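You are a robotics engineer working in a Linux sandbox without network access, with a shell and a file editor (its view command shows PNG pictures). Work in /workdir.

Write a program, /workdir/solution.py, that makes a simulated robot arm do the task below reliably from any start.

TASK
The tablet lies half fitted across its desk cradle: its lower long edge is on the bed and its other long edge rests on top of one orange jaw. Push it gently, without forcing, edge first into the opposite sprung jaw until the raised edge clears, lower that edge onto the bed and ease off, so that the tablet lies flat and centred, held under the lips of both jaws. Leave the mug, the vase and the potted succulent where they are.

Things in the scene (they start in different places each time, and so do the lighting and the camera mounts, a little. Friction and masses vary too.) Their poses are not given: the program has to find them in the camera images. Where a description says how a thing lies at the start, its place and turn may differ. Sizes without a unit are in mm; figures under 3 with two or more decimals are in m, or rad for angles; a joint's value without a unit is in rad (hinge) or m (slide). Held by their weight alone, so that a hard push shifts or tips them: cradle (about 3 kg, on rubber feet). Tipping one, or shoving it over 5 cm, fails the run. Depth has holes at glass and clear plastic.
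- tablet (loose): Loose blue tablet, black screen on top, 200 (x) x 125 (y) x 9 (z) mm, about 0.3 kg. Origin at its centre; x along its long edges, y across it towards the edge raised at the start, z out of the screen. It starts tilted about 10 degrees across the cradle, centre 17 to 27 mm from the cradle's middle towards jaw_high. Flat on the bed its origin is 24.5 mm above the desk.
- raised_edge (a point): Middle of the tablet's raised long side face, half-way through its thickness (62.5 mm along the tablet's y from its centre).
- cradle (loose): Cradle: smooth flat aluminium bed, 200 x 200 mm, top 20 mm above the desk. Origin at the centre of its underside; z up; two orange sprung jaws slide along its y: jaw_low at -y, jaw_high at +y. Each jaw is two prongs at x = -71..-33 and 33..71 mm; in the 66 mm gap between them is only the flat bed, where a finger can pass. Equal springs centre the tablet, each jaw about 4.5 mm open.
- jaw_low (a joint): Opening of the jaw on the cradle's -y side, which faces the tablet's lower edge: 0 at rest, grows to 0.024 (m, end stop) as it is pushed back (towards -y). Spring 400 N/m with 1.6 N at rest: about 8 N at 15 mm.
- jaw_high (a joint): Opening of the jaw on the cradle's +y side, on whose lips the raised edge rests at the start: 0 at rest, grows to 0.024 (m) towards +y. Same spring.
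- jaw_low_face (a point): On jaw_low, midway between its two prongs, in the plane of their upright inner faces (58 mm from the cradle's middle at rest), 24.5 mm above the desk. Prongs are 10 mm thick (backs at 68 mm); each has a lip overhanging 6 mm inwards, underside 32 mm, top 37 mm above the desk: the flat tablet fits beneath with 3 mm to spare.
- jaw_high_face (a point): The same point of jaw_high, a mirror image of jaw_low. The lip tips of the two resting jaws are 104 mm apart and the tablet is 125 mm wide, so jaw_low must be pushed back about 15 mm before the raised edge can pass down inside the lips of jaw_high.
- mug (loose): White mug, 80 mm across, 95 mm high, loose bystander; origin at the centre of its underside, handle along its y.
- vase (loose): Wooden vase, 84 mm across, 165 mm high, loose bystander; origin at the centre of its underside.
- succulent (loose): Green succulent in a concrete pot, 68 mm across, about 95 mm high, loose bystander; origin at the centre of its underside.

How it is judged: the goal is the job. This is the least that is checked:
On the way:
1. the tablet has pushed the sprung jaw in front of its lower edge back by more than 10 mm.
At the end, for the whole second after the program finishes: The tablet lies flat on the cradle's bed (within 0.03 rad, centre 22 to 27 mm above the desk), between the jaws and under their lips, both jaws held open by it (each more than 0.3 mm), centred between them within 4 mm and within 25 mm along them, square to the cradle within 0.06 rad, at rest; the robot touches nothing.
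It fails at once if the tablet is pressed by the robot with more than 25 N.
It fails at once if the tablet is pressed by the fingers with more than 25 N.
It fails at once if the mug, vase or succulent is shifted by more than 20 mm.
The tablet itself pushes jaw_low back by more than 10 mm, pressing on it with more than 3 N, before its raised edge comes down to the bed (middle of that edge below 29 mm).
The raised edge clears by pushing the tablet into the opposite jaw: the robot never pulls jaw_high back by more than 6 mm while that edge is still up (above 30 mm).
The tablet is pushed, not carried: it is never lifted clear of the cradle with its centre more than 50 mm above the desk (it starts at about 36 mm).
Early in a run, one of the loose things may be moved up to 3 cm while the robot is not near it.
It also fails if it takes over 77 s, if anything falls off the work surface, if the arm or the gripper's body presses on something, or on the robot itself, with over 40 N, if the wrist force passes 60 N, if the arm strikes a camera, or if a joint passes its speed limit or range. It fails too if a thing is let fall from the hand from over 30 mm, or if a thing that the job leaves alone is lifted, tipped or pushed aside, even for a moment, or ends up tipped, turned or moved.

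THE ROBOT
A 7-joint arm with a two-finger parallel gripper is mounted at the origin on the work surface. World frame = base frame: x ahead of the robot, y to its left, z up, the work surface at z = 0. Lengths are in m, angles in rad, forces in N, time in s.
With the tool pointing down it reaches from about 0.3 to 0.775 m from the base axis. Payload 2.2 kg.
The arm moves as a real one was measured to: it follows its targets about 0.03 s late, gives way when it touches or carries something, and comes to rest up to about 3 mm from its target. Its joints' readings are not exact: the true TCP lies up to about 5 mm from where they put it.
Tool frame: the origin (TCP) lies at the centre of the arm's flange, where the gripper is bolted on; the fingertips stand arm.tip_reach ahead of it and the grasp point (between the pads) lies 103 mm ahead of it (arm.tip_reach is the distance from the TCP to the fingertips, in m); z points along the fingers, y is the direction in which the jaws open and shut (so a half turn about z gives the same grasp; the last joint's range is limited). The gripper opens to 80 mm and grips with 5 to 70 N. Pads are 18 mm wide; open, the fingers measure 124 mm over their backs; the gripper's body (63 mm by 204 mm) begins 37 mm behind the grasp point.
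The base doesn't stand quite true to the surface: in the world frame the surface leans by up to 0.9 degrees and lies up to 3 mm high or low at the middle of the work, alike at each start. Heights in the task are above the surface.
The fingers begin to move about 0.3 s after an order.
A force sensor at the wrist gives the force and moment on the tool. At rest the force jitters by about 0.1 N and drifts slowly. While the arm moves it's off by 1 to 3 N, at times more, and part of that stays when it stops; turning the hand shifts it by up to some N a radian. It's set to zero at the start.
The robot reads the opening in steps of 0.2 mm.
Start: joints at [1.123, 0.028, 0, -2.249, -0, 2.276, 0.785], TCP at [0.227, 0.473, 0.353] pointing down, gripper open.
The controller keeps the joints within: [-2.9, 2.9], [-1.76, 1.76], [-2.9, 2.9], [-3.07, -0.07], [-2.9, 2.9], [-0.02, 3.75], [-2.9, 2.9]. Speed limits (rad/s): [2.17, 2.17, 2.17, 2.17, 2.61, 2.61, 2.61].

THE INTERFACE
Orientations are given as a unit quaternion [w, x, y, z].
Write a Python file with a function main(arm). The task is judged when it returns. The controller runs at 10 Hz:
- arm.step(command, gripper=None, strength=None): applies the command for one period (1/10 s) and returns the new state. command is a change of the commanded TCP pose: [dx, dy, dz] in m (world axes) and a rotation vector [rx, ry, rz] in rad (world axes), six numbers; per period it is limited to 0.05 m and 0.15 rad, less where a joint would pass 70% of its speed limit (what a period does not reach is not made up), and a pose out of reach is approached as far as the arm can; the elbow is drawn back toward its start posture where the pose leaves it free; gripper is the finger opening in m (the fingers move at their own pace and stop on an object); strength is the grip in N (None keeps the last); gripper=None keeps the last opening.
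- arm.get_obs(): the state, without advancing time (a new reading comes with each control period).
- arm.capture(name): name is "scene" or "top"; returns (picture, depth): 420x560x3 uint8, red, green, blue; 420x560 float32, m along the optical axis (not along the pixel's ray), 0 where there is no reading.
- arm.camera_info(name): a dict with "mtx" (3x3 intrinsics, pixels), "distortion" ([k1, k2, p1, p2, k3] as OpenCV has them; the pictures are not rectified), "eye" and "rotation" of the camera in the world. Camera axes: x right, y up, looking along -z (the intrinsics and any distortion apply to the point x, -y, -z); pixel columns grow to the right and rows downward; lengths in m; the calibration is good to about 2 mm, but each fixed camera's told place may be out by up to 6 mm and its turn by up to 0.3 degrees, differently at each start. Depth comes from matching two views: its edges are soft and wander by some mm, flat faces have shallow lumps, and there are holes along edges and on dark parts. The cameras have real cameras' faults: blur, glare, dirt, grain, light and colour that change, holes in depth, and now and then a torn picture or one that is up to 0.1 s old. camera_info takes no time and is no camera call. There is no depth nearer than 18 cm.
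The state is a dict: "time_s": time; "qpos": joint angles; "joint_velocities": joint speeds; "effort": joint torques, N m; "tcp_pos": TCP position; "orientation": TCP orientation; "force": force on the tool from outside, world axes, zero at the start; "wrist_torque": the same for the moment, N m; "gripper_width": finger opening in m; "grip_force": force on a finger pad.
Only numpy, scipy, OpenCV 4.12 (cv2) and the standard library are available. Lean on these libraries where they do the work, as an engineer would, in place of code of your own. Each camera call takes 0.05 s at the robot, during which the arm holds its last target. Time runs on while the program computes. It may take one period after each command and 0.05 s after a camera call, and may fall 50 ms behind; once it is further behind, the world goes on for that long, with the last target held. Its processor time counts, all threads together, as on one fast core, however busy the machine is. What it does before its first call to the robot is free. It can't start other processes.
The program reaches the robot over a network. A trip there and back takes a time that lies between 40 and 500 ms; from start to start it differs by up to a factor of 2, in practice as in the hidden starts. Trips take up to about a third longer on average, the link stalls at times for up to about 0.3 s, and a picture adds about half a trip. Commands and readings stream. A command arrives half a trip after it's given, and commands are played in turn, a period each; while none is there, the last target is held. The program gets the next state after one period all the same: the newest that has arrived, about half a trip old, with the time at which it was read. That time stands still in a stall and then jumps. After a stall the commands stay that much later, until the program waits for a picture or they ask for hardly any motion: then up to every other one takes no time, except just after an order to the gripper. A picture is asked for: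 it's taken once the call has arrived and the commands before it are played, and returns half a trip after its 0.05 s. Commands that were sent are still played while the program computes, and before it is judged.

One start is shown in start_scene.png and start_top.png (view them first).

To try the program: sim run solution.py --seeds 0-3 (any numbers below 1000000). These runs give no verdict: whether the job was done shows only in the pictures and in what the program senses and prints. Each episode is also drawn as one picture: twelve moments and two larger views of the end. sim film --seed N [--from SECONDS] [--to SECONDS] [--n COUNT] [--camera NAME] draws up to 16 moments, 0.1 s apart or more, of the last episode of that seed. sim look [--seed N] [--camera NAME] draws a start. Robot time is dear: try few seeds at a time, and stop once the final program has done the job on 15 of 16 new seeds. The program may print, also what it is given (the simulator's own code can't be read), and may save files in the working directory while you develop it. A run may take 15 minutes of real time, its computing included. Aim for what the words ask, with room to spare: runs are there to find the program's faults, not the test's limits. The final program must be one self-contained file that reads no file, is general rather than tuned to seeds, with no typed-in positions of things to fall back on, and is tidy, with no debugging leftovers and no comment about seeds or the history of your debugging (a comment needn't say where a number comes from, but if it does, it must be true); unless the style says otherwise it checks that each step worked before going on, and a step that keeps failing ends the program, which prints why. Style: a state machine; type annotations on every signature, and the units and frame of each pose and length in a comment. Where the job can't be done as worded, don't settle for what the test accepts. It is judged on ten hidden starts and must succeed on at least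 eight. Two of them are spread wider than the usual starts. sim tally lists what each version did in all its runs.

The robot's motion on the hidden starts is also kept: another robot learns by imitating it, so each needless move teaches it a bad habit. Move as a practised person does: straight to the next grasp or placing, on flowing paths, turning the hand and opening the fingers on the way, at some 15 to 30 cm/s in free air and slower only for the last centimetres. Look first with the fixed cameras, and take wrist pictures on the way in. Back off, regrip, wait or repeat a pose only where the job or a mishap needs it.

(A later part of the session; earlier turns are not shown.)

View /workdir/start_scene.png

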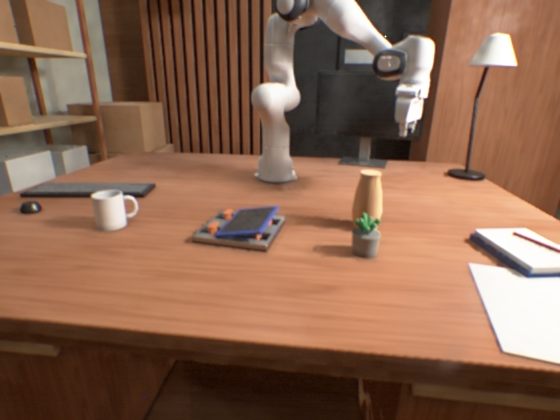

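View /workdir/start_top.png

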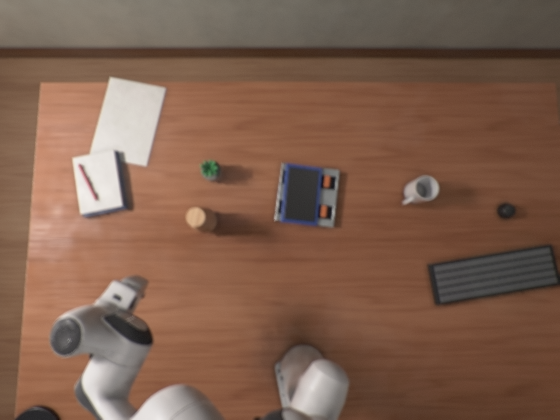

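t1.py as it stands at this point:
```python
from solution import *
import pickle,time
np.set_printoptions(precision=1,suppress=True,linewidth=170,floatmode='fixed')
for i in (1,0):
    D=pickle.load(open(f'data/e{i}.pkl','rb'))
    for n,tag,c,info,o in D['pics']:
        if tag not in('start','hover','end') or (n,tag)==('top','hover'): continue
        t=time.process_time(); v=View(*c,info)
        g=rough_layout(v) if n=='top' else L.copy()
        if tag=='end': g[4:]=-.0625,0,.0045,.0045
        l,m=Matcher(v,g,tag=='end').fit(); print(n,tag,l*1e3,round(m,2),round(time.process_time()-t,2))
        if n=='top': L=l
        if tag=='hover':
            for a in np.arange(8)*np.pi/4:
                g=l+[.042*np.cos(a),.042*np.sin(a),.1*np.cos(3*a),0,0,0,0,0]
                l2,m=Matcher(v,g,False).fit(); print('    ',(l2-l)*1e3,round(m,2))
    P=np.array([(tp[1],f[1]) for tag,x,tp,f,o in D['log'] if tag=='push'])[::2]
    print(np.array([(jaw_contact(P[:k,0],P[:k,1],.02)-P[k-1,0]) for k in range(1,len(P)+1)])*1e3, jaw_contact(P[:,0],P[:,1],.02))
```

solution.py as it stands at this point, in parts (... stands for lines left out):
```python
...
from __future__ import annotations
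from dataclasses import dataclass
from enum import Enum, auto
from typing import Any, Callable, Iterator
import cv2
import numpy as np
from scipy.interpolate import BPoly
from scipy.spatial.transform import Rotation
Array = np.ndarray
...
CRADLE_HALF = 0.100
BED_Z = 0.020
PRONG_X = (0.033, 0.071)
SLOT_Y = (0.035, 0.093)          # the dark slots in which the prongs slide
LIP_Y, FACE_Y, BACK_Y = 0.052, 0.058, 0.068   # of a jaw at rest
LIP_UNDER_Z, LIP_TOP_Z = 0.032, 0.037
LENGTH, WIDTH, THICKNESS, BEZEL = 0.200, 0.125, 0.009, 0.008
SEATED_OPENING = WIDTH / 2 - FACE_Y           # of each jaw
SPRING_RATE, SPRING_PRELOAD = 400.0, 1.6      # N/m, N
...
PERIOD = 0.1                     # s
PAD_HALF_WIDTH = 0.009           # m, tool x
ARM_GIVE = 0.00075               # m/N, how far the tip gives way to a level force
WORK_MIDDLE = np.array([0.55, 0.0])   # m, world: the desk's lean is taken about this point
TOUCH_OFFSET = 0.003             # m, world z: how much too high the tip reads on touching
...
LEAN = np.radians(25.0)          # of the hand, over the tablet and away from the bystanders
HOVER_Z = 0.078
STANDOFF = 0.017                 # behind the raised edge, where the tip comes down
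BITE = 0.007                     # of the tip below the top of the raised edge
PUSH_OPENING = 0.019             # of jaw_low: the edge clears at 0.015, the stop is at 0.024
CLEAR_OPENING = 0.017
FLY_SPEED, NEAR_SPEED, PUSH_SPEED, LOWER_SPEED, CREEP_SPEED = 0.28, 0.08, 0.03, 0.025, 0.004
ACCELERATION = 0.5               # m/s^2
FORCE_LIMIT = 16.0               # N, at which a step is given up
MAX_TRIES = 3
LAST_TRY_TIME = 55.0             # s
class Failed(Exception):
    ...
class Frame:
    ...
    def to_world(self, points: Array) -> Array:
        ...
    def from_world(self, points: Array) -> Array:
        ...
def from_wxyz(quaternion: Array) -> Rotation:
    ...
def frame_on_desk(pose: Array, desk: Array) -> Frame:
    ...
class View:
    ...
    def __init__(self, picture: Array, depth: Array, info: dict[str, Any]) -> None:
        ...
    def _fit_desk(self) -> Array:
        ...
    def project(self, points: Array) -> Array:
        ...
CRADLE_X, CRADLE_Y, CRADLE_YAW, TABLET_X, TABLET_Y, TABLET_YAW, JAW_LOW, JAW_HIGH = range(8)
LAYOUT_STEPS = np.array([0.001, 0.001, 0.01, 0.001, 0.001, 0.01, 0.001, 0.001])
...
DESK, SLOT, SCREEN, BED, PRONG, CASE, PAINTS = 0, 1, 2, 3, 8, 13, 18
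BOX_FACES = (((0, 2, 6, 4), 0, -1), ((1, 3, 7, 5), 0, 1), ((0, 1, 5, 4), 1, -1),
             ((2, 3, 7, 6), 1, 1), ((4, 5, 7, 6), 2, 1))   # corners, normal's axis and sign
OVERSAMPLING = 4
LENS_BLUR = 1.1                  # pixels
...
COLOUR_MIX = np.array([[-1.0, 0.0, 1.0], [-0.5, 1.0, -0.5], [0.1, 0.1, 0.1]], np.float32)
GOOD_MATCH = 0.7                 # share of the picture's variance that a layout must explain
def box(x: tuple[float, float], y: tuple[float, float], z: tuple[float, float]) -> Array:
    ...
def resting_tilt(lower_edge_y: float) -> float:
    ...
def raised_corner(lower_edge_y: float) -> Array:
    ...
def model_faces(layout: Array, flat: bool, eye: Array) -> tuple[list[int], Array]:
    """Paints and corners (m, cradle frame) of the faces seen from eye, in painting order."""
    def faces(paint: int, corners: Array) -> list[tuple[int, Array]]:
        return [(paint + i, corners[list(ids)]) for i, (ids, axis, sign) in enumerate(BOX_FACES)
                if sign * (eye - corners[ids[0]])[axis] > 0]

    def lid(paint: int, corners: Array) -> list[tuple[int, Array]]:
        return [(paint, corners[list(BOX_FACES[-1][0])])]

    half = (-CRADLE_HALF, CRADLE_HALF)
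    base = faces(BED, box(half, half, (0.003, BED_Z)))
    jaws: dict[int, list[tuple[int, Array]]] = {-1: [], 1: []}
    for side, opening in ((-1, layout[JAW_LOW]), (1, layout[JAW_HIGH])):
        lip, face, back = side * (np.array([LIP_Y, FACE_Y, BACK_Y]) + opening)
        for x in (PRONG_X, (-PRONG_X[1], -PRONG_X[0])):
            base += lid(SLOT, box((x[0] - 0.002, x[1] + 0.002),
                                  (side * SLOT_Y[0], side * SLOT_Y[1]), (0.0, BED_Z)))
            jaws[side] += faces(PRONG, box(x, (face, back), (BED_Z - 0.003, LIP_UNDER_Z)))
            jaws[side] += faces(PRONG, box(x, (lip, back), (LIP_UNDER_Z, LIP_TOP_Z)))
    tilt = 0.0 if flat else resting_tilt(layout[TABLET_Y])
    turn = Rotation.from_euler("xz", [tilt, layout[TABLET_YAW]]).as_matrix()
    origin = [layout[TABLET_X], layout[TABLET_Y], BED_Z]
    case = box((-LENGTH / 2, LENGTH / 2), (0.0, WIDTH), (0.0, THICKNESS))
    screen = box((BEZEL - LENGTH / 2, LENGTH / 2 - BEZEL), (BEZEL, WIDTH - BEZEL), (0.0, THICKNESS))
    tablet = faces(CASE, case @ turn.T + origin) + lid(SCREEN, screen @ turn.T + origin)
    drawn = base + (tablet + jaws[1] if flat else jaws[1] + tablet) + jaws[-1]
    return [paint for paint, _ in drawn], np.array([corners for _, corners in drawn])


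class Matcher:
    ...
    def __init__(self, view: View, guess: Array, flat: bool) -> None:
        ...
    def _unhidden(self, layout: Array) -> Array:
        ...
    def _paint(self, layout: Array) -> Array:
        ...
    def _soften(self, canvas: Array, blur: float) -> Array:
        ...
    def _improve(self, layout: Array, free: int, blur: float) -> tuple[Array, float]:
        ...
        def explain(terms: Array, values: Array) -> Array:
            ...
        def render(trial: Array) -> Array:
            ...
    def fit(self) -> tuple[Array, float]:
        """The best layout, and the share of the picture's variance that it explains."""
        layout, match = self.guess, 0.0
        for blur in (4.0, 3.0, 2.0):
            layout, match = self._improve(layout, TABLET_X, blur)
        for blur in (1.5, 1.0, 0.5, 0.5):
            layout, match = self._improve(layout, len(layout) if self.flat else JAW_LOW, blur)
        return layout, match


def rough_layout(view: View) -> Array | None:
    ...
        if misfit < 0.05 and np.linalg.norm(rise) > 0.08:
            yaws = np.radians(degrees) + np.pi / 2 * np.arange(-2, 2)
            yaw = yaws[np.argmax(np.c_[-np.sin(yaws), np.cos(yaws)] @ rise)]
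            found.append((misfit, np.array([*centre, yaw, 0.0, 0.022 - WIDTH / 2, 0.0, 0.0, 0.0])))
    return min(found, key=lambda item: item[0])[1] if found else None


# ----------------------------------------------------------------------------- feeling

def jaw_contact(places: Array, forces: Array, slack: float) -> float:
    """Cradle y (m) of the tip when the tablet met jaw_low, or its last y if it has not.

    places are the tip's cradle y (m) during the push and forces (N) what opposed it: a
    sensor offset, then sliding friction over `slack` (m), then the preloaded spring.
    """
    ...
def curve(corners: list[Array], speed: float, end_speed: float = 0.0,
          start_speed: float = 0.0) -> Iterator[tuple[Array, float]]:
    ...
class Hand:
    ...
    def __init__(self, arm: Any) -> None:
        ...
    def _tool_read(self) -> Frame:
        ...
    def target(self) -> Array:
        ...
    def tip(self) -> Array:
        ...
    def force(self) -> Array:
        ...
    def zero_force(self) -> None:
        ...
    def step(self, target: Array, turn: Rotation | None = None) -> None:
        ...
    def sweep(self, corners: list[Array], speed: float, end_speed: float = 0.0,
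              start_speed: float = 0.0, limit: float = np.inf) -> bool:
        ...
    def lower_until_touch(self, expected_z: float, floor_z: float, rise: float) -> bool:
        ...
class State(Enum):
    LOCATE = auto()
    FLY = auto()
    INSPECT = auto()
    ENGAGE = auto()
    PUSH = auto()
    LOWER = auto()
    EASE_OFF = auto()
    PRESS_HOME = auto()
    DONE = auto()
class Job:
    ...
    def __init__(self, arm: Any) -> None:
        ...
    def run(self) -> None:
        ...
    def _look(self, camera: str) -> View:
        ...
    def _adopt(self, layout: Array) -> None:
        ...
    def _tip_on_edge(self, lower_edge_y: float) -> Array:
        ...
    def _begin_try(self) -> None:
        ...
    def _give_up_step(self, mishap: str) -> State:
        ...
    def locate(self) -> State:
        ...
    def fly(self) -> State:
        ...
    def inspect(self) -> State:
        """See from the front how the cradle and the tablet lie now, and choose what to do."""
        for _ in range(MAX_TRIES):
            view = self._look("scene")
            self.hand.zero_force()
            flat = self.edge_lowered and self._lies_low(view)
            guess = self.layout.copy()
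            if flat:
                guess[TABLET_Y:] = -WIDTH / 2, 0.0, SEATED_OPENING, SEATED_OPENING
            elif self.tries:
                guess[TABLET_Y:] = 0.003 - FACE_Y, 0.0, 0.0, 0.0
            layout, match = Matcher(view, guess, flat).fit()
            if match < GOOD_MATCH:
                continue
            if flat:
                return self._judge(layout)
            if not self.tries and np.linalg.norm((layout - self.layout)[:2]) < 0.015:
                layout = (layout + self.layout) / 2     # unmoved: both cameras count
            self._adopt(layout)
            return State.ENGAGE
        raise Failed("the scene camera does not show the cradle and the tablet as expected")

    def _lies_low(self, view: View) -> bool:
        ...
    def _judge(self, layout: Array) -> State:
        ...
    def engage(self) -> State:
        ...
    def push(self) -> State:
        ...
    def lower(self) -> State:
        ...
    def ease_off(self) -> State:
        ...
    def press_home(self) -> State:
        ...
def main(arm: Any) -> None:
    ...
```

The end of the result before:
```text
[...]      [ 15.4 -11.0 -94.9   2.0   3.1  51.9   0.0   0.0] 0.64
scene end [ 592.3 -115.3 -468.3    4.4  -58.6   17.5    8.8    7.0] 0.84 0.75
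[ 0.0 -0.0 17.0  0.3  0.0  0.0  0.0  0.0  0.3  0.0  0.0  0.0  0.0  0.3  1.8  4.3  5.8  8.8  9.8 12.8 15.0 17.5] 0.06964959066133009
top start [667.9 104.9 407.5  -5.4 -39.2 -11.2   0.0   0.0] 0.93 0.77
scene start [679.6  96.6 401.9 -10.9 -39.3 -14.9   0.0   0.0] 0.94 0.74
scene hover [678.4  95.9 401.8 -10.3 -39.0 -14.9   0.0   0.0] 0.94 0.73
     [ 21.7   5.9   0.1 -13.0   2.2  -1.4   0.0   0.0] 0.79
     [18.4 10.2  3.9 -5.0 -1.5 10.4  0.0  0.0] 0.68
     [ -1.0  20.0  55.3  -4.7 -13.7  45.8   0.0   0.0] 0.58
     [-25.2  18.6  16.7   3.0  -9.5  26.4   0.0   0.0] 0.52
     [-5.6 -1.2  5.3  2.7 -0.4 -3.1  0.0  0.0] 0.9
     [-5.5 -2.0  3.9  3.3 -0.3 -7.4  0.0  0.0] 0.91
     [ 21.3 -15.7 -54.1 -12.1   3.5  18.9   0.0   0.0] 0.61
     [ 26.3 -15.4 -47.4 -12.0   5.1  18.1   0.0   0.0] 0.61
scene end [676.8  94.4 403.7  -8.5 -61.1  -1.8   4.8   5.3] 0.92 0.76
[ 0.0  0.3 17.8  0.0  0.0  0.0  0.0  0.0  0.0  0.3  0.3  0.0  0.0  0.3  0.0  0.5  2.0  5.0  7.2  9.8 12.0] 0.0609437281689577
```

```bash
cd /workdir; cat > t2.py <<'E'
from solution import *
import pickle,time,cProfile,pstats
D=pickle.load(open(f'data/e1.pkl','rb')); r=[]
for n,tag,c,info,o in D['pics']:
    if tag not in('start','hover','end') or (n,tag)==('top','hover'): continue
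    v=View(*c,info); g=rough_layout(v) if n=='top' else L.copy()
    if tag=='end': g[4:]=-.0625,0,.0045,.0045
    M=Matcher(v,g,tag=='end'); l,m=M.fit()
    if n=='top': L=l; continue
    P=M._paint(l); im=cv2.resize(v.picture[M.window][...,::-1],None,fx=8,fy=8,interpolation=cv2.INTER_CUBIC); P=cv2.resize(P,None,fx=2,fy=2,interpolation=0)
    a=im.copy(); a[(np.diff(P,axis=0,append=0)!=0)|(np.diff(P,axis=1,append=0)!=0)]=(0,255,0)
    r.append(np.hstack([im[:,120:-120],a[:,120:-120]]))
cv2.imwrite('z.png',np.vstack(r))
cProfile.run('Matcher(View(*c,info),g,True).fit()','p'); pstats.Stats('p').sort_stats('tottime').print_stats(12)
E
python3 t2.py
```

View /workdir/z.png

```text
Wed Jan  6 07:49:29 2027    p

         22973 function calls (22972 primitive calls) in 0.237 seconds

   Ordered by: internal time
   List reduced from 148 to 12 due to restriction <12>

   ncalls  tottime  percall  cumtime  percall filename:lineno(function)
       82    0.036    0.000    0.036    0.000 {LUT}
      208    0.030    0.000    0.030    0.000 {resize}
      215    0.019    0.000    0.019    0.000 {GaussianBlur}
        1    0.017    0.017    0.017    0.017 {undistortPoints}
      890    0.013    0.000    0.013    0.000 /workdir/solution.py:160(faces)
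        1    0.009    0.009    0.012    0.012 /workdir/solution.py:109(_fit_desk)
     3115    0.009    0.000    0.009    0.000 {fillConvexPoly}
        1    0.008    0.008    0.049    0.049 /workdir/solution.py:94(__init__)
        7    0.008    0.001    0.186    0.027 /workdir/solution.py:225(_improve)
       82    0.007    0.000    0.129    0.002 /workdir/solution.py:241(render)
       91    0.006    0.000    0.006    0.000 /workdir/solution.py:73(to_world)
```

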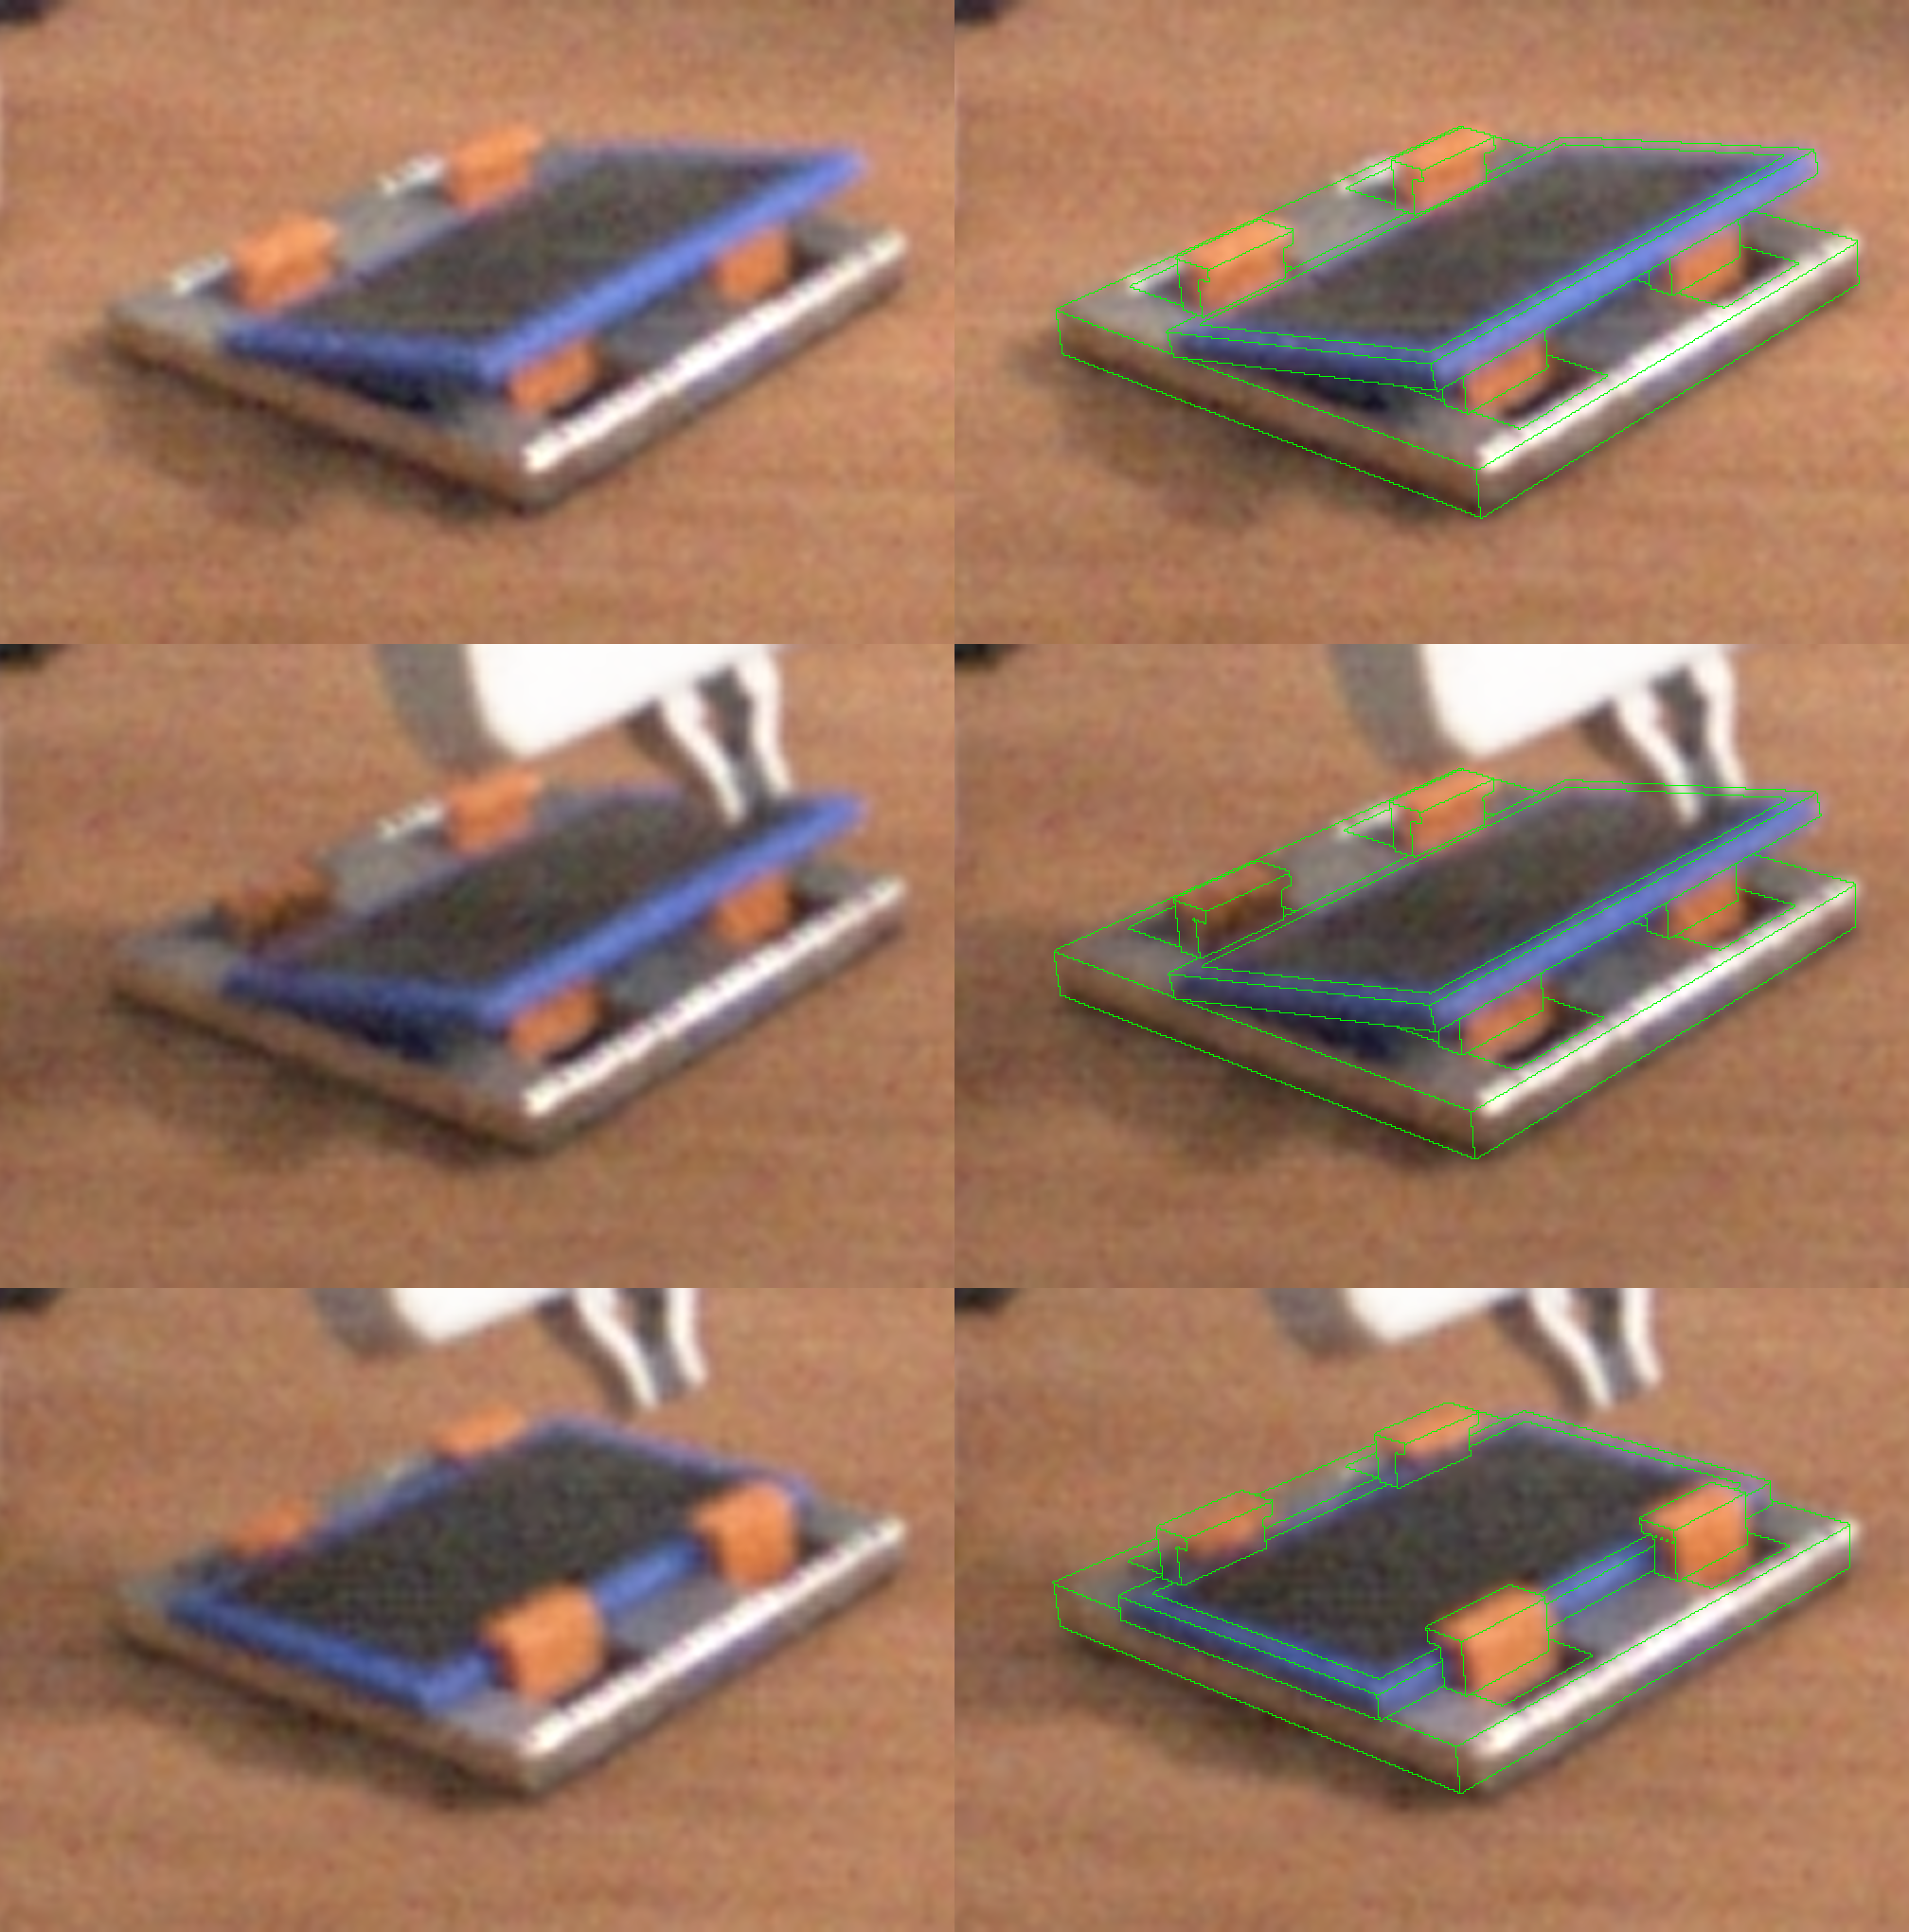

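```bash
cd /workdir; python3 - <<'E'
s=open('solution.py').read()
s=s.replace('''    jaws: dict[int, list[tuple[int, Array]]] = {-1: [], 1: []}
''','''    behind: list[tuple[int, Array]] = []     # parts of the jaws that the tablet can hide
    before: list[tuple[int, Array]] = []
''')
s=s.replace('''            jaws[side] += faces(PRONG, box(x, (face, back), (BED_Z - 0.003, LIP_UNDER_Z)))
            jaws[side] += faces(PRONG, box(x, (lip, back), (LIP_UNDER_Z, LIP_TOP_Z)))
''','''            covered = side > 0 and not flat
            (behind if covered or side * eye[1] < FACE_Y else before).extend(
                faces(PRONG, box(x, (face, back), (BED_Z - 0.003, LIP_UNDER_Z))))
            (behind if covered else before).extend(
                faces(PRONG, box(x, (lip, back), (LIP_UNDER_Z, LIP_TOP_Z))))
''')
s=s.replace("drawn = base + (tablet + jaws[1] if flat else jaws[1] + tablet) + jaws[-1]","drawn = base + behind + tablet + before")
s=s.replace('''        for blur in (4.0, 3.0, 2.0):
            layout, match = self._improve(layout, TABLET_X, blur)
        for blur in (1.5, 1.0, 0.5, 0.5):''','''        for blur in (2.5, 2.0):
            layout, match = self._improve(layout, TABLET_X, blur)
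        for blur in (1.5, 1.0, 0.5, 0.5):''')
s=s.replace('''# ----------------------------------------------------------------------------- feeling
''','''def shifted_layout(view: View, layout: Array) -> Array:
    """The layout moved on the desk to where its heights, tablet tilted, best fit the depth."""
    cradle = frame_on_desk(layout, view.desk)
    points = cradle.from_world(view.points[view.valid][::5])
    points = points[np.all(np.abs(points) < [0.16, 0.16, 0.062], axis=1)].astype(np.float32)
    shifts = np.mgrid[-0.048:0.049:0.004, -0.048:0.049:0.004].reshape(2, -1).T.astype(np.float32)
    x, y = points[:, 0] - shifts[:, :1], points[:, 1] - shifts[:, 1:]
    across = y - float(layout[TABLET_Y])
    on_tablet = (np.abs(x - float(layout[TABLET_X])) < LENGTH / 2) & (across > 0) & (across < WIDTH)
    heights = np.where(on_tablet, BED_Z + THICKNESS + across * resting_tilt(layout[TABLET_Y]),
                       BED_Z * (np.maximum(np.abs(x), np.abs(y)) < CRADLE_HALF))
    best = shifts[np.argmin(np.minimum(np.abs(heights - points[:, 2]), 0.010).sum(1))]
    return np.r_[cradle.to_world(np.array([*best, 0.0]))[:2], layout[CRADLE_YAW:]]


# ----------------------------------------------------------------------------- feeling
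''')
s=s.replace('''            layout, match = Matcher(view, guess, flat).fit()
            if match <''','''            else:
                guess = shifted_layout(view, guess)
            layout, match = Matcher(view, guess, flat).fit()
            if match <''')
open('solution.py','w').write(s)
t=open('t1.py').read()
t=t.replace("l2,m=Matcher(v,g,False)","l2,m=Matcher(v,shifted_layout(v,g),False)").replace("        if tag=='end': g[4:]","        if n=='scene' and tag!='end': g=shifted_layout(v,g)\n        if tag=='end': g[4:]")
open('t1.py','w').write(t)
E
export OMP_NUM_THREADS=1 OPENBLAS_NUM_THREADS=1; python3 t1.py
```

```text
top start [ 605.2 -108.3 -443.7    4.5  -34.1   20.3    0.0    0.0] 0.94 0.18
scene start [ 597.7 -112.0 -436.6    0.4  -35.1    6.5    0.0    0.0] 0.89 0.19
scene hover [ 594.2 -114.3 -457.6    5.0  -30.3   21.7    0.0    0.0] 0.84 0.17
     [ 0.2 -0.8  4.3 -0.5  1.0 -4.1  0.0  0.0] 0.84
     [ -0.4  -0.5 -11.3   0.1   0.6   9.8   0.0   0.0] 0.85
     [ 0.4 -0.2 -7.3 -1.5 -0.9  6.3  0.0  0.0] 0.84
     [  0.4  -1.3  11.4  -1.6   1.4 -11.5   0.0   0.0] 0.84
     [  0.1   0.5 -13.2  -0.4  -1.5  13.8   0.0   0.0] 0.84
     [  0.5  -0.9  11.3  -1.7   0.8 -12.3   0.0   0.0] 0.84
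     [ 0.8  0.4  1.0 -1.1 -1.4 -0.5  0.0  0.0] 0.84
     [-0.7 -0.5 -5.6  0.9  1.3  5.7  0.0  0.0] 0.84
scene end [ 596.5 -111.9 -445.0    1.2  -64.4    0.5    5.5    3.2] 0.9 0.19
[ 0.0 -0.0 17.0  0.3  0.0  0.0  0.0  0.0  0.3  0.0  0.0  0.0  0.0  0.3  1.8  4.3  5.8  8.8  9.8 12.8 15.0 17.5] 0.06964959066133009
top start [667.4 104.6 405.6  -4.0 -38.8  -3.8   0.0   0.0] 0.92 0.15
scene start [678.9  95.9 402.7 -10.0 -39.0 -16.4   0.0   0.0] 0.94 0.18
scene hover [678.9  96.1 401.8 -11.2 -39.0 -15.6   0.0   0.0] 0.94 0.19
     [-0.4 -0.0  2.4 -0.6 -0.3  0.1  0.0  0.0] 0.94
     [-0.7 -0.0  0.8 -0.0 -0.4  0.2  0.0  0.0] 0.94
     [-0.5 -0.2  2.0 -0.1 -0.2 -0.1  0.0  0.0] 0.94
     [-0.4 -0.2  3.2 -0.4 -0.1 -2.7  0.0  0.0] 0.94
     [-0.1  0.0  4.5 -0.7 -0.0 -6.4  0.0  0.0] 0.94
     [-0.2 -0.0  0.6 -0.4 -0.3  1.9  0.0  0.0] 0.94
     [-0.7 -0.2  2.5  0.1 -0.2 -1.6  0.0  0.0] 0.94
     [-0.3 -0.2  2.6 -0.5 -0.0 -2.2  0.0  0.0] 0.94
scene end [677.0  94.5 400.9  -8.5 -61.5   2.2   4.4   5.0] 0.94 0.19
[ 0.0  0.3 17.8  0.0  0.0  0.0  0.0  0.0  0.0  0.3  0.3  0.0  0.0  0.3  0.0  0.5  2.0  5.0  7.2  9.8 12.0] 0.0609437281689577
```

```bash
cd /workdir; cat > wrap.py <<'E'

import pickle,os
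class Spy:
    def __init__(s,arm): s.a=arm; s.tip_reach=arm.tip_reach; s.log=[]; s.pics=[]; s.job=None; s.tag=''
    def get_obs(s): return s.a.get_obs()
    def camera_info(s,n): return s.a.camera_info(n)
    def capture(s,n):
        c=s.a.capture(n); s.pics.append((n,s.tag,c,s.a.camera_info(n),s.a.get_obs())); return c
    def step(s,*a,**k):
        h=s.job.hand; s.log.append((s.tag,h.target,h.tip,h.force,h.state)); return s.a.step(*a,**k)
def main(arm):
    np.set_printoptions(precision=1,suppress=True,linewidth=170,floatmode='fixed')
    spy=Spy(arm); job=spy.job=Job(spy); h=job.hand; INJECT(job)
    def deco(name):
        f=getattr(job,name)
        def g():
            spy.tag=name; n=len(spy.log); r=f(); F=np.array([l[3] for l in spy.log[n:]]+[h.force])
            print(f"{name:10s} t={h.state['time_s']:.1f} cmd",h.target*1e3,'tip',h.tip*1e3,'F',h.force,'maxF %.1f'%np.linalg.norm(F,axis=1).max(), job.layout*1e3 if name in('locate','inspect') else '')
            return r
        setattr(job,name,g)
    for n in 'locate fly inspect engage push lower ease_off press_home'.split(): deco(n)
    j=job._judge
    def jj(l): print('  final',l*1e3); return j(l)
    job._judge=jj
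    try: job.run()
    except Failed as e: print('FAILED',e)
    zb=None
    if TOUCH:
        spy.tag='touch'; h.sweep([np.array([0,.086,.033])],.1); h.lower_until_touch(.026,.008,1.5); zb=h.tip[2]; print('BED ERR %.1f'%((zb-.02)*1e3),'lean',job.lean*1e3)
        h.sweep([np.array([0,.086,.05])],.1)
    name='r%d_%d'%(job.layout[0]*1e4,abs(job.layout[1])*1e4); print(name)
    pickle.dump(dict(log=spy.log,pics=spy.pics,zb=zb,layout=job.layout,lean=job.lean),open(f'/workdir/data/e{name}.pkl','wb'))
E
(cat solution.py wrap.py; echo "TOUCH=True
def INJECT(j): pass") > dev.py; sim run dev.py --seeds 2-7
```

```text
seed 2: ran (16.11 s, 0.47 s of it while the program computed)
  peaks (forces smoothed over 0.04 s; joint_speed as a share of its limit): {'wrist_N': 10.76, 'joint_speed': 0.56}
  printed:
    locate     t=0.0 cmd [-413.1  312.6  236.6] tip [-413.1  312.6  236.6] F [0.0 0.0 0.0] maxF 0.0 [ 498.7   26.2 -368.2   -0.2  -35.7  -18.3    0.0    0.0]
    fly        t=3.2 cmd [-0.1 97.1 78.0] tip [ -2.2  93.3 108.3] F [ 0.3  0.6 -0.7] maxF 2.0 
    inspect    t=3.7 cmd [-0.3 96.9 78.0] tip [-0.2 97.0 77.8] F [0.0 0.0 0.0] maxF 0.0 [ 498.6   26.5 -373.0   -4.6  -38.1  -20.8    0.0    0.0]
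    engage     t=4.4 cmd [-2.3 98.2 45.0] tip [ -3.4 102.1  70.8] F [-0.5  0.5  0.7] maxF 1.0 
    push       t=6.6 cmd [-2.3 41.5 38.8] tip [-1.7 50.3 39.9] F [ 0.4  9.2 -0.4] maxF 9.2 
    lower      t=8.1 cmd [-2.3 41.5 17.9] tip [-2.1 48.9 21.7] F [0.7 9.3 0.4] maxF 11.2 
    ease_off   t=9.6 cmd [-2.3 82.5 98.0] tip [-0.4 82.0 68.6] F [-0.2 -0.1 -0.3] maxF 9.5 
      final [ 494.7   26.1 -376.1   -9.1  -63.7   -2.1    4.9    6.4]
    The tablet is seated.
    inspect    t=10.2 cmd [-2.3 82.5 98.0] tip [-2.0 83.2 98.2] F [0.0 0.0 0.0] maxF 0.0 [ 498.6   26.5 -373.0   -4.6  -38.1  -20.8    0.0    0.0]
    BED ERR -0.3 lean [11.3  9.8]
    r4985_265
seed 3: ran (15.74 s, 0.44 s of it while the program computed)
  peaks (forces smoothed over 0.04 s; joint_speed as a share of its limit): {'wrist_N': 11.95, 'joint_speed': 0.47}
  printed:
    locate     t=0.0 cmd [-349.5  562.8  237.3] tip [-349.5  562.8  237.3] F [0.0 0.0 0.0] maxF 0.0 [612.7 -71.5  69.4  -6.0 -37.5  -9.0   0.0   0.0]
    fly        t=3.6 cmd [-3.0 95.4 78.0] tip [ -4.4  94.3 100.7] F [-1.1  1.0 -0.2] maxF 2.8 
    inspect    t=4.0 cmd [-3.4 93.2 78.0] tip [-3.1 93.5 77.4] F [0.0 0.0 0.0] maxF 0.0 [613.4 -69.3  74.0 -11.4 -37.7 -14.5   0.0   0.0]
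    engage     t=4.8 cmd [-5.0 98.6 45.1] tip [ -5.8 104.5  61.0] F [-0.5  1.1 -0.8] maxF 1.4 
    push       t=7.0 cmd [-5.0 46.1 38.8] tip [-5.5 53.9 39.1] F [-0.6  9.9 -0.1] maxF 9.9 
    lower      t=8.0 cmd [-5.0 46.1 19.9] tip [-5.3 54.7 23.7] F [-2.5 10.5  3.4] maxF 11.3 
    ease_off   t=9.5 cmd [-5.0 88.0 98.0] tip [-2.9 86.7 77.8] F [-0.3 -0.5  1.0] maxF 12.2 
      final [613.3 -68.0  74.8 -12.8 -62.2  -1.2   4.7   4.7]
    The tablet is seated.
    inspect    t=9.9 cmd [-5.0 88.0 98.0] tip [-4.4 88.3 98.0] F [0.0 0.0 0.0] maxF 0.0 [613.4 -69.3  74.0 -11.4 -37.7 -14.5   0.0   0.0]
    BED ERR 0.0 lean [7.9 6.1]
    r6134_692
seed 4: ran (14.15 s, 0.51 s of it while the program computed)
  peaks (forces smoothed over 0.04 s; joint_speed as a share of its limit): {'wrist_N': 10.91, 'joint_speed': 0.4}
  printed:
    locate     t=0.0 cmd [-536.4  330.5  235.3] tip [-536.4  330.5  235.3] F [0.0 0.0 0.0] maxF 0.0 [ 599.2  -40.3 -382.1    0.4  -38.3  -13.9    0.0    0.0]
    fly        t=3.7 cmd [ 0.2 94.6 78.0] tip [ -2.0  89.5 115.3] F [-0.2  0.6 -1.1] maxF 2.8 
    inspect    t=4.3 cmd [-1.8 94.0 78.0] tip [-1.6 94.4 77.7] F [0.0 0.0 0.0] maxF 0.0 [ 601.5  -40.4 -380.6   -2.0  -39.9  -18.3    0.0    0.0]
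    engage     t=5.0 cmd [-1.0 96.5 44.6] tip [-2.7 97.2 76.7] F [-0.4  0.1  0.5] maxF 0.6 
    push       t=7.1 cmd [-1.0 47.0 38.8] tip [-0.8 56.5 39.2] F [ 0.4  9.2 -0.5] maxF 9.2 
    lower      t=8.3 cmd [-1.0 47.0 19.1] tip [-1.1 54.4 22.4] F [0.8 9.5 0.7] maxF 11.8 
    ease_off   t=9.8 cmd [-1.0 88.2 98.0] tip [ 1.2 86.2 57.9] F [0.1 0.1 1.0] maxF 10.3 
      final [ 603.7  -39.0 -378.8   -5.4  -66.1   -3.9    7.5    1.7]
    The tablet is seated.
    inspect    t=10.4 cmd [-1.0 88.2 98.0] tip [-0.9 89.1 98.1] F [0.0 0.0 0.0] maxF 0.0 [ 601.5  -40.4 -380.6   -2.0  -39.9  -18.3    0.0    0.0]
    BED ERR 11.0 lean [6.6 9.3]
    r6014_404
seed 5: ran (16.39 s, 0.49 s of it while the program computed)
  peaks (forces smoothed over 0.04 s; joint_speed as a share of its limit): {'wrist_N': 10.38, 'joint_speed': 0.41}
  printed:
    locate     t=0.0 cmd [-469.8  275.8  235.5] tip [-469.8  275.8  235.5] F [0.0 0.0 0.0] maxF 0.0 [ 632.3  104.8 -195.7   -6.6  -39.0  -21.9    0.0    0.0]
    fly        t=3.5 cmd [-3.3 94.0 78.0] tip [ -4.8  87.8 114.2] F [-1.3 -1.0 -1.9] maxF 3.7 
    inspect    t=4.1 cmd [-4.7 95.4 78.0] tip [-4.4 95.9 77.7] F [0.0 0.0 0.0] maxF 0.0 [ 634.0  103.1 -190.2  -11.4  -40.5  -25.0    0.0    0.0]
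    engage     t=4.9 cmd [-5.0 95.9 44.4] tip [-6.3 99.9 71.7] F [-0.7  1.0  1.1] maxF 1.6 
    push       t=6.9 cmd [-5.0 46.9 38.8] tip [-4.4 55.3 39.3] F [ 1.4  9.6 -1.0] maxF 9.7 
    lower      t=8.3 cmd [-5.0 46.9 18.3] tip [-5.4 53.9 22.4] F [0.7 9.5 1.2] maxF 11.1 
    ease_off   t=9.8 cmd [-5.0 88.1 98.0] tip [-2.7 86.2 61.0] F [1.2 0.3 1.0] maxF 9.6 
      final [ 635.6  101.7 -189.0  -13.2  -65.3   11.4    6.3    3.7]
    The tablet is seated.
    inspect    t=10.4 cmd [-5.0 88.1 98.0] tip [-4.8 88.9 98.0] F [0.0 0.0 0.0] maxF 0.0 [ 634.0  103.1 -190.2  -11.4  -40.5  -25.0    0.0    0.0]
    BED ERR 0.2 lean [ 8.5 10.4]
    r6339_1031
seed 6: ran (17.32 s, 0.47 s of it while the program computed)
  peaks (forces smoothed over 0.04 s; joint_speed as a share of its limit): {'wrist_N': 11.12, 'joint_speed': 0.42}
  printed:
    locate     t=0.0 cmd [-456.1  478.3  238.2] tip [-456.1  478.3  238.2] F [0.0 0.0 0.0] maxF 0.0 [ 625.0  -60.9 -112.3    6.3  -36.7   -3.5    0.0    0.0]
    fly        t=3.7 cmd [ 3.1 96.2 78.0] tip [ -7.5  88.8 177.2] F [-0.5 -1.5  0.8] maxF 3.6 
    inspect    t=4.6 cmd [-1.7 94.3 78.0] tip [-1.2 94.6 77.6] F [0.0 0.0 0.0] maxF 0.0 [ 630.2  -59.6 -109.3    0.1  -38.5  -17.6    0.0    0.0]
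    engage     t=5.3 cmd [ 0.0 97.8 44.9] tip [-1.7 98.4 76.4] F [-0.2 -0.1  0.4] maxF 0.6 
    push       t=7.5 cmd [ 0.0 44.6 38.8] tip [ 0.1 53.2 39.9] F [ 1.0  9.2 -0.3] maxF 9.2 
    lower      t=8.8 cmd [ 0.0 44.6 18.7] tip [ 0.0 52.6 23.2] F [ 0.4 10.1  2.7] maxF 10.8 
    ease_off   t=10.3 cmd [ 0.0 86.2 98.0] tip [ 2.4 81.1 42.3] F [ 0.1  0.3 -0.6] maxF 11.4 
      final [ 632.0  -59.4 -106.6    0.7  -63.6   -1.8    6.2    2.8]
    The tablet is seated.
    inspect    t=11.0 cmd [ 0.0 86.2 98.0] tip [ 0.6 86.6 97.9] F [0.0 0.0 0.0] maxF 0.0 [ 630.2  -59.6 -109.3    0.1  -38.5  -17.6    0.0    0.0]
    BED ERR 0.2 lean [9.4 5.1]
    r6302_595
seed 7: ran (16.47 s, 0.44 s of it while the program computed)
  peaks (forces smoothed over 0.04 s; joint_speed as a share of its limit): {'wrist_N': 10.41, 'joint_speed': 0.45}
  printed:
    locate     t=0.0 cmd [-408.6  243.0  237.0] tip [-408.6  243.0  237.0] F [0.0 0.0 0.0] maxF 0.0 [ 564.0  132.2 -243.2   -1.0  -37.3   14.0    0.0    0.0]
    fly        t=3.1 cmd [-0.5 95.6 78.0] tip [ -2.4  89.4 116.1] F [ 0.7 -0.1 -2.0] maxF 6.3 
    inspect    t=3.6 cmd [-2.8 93.5 78.0] tip [-2.7 93.9 77.8] F [0.0 0.0 0.0] maxF 0.0 [ 566.6  133.7 -245.6   -8.5  -38.6    1.4    0.0    0.0]
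    engage     t=4.5 cmd [-4.2 97.8 44.9] tip [ -5.7 102.7  63.1] F [-0.3  0.6 -0.7] maxF 1.0 
    push       t=6.6 cmd [-4.2 43.5 38.8] tip [-3.6 52.7 39.8] F [1.4 8.8 0.2] maxF 8.9 
    lower      t=8.2 cmd [-4.2 43.5 17.5] tip [-4.5 50.3 21.7] F [0.2 8.9 1.4] maxF 10.8 
    ease_off   t=9.7 cmd [-4.2 84.2 98.0] tip [-2.3 83.3 67.7] F [-0.2  0.5  0.1] maxF 9.1 
      final [ 566.4  136.0 -252.4  -13.5  -65.9   -3.1    7.2    2.2]
    The tablet is seated.
    inspect    t=10.2 cmd [-4.2 84.2 98.0] tip [-4.0 84.7 98.2] F [0.0 0.0 0.0] maxF 0.0 [ 566.6  133.7 -245.6   -8.5  -38.6    1.4    0.0    0.0]
    BED ERR 0.1 lean [11.7  9.2]
    r5666_1336
seed 2 drawn, picture: /workdir/pics/film_10_2.png
seed 3 drawn, picture: /workdir/pics/film_10_3.png
seed 4 drawn, picture: /workdir/pics/film_10_4.png
seed 5 drawn, picture: /workdir/pics/film_10_5.png
seed 6 drawn, picture: /workdir/pics/film_10_6.png
seed 7 drawn, picture: /workdir/pics/film_10_7.png
6 run
```

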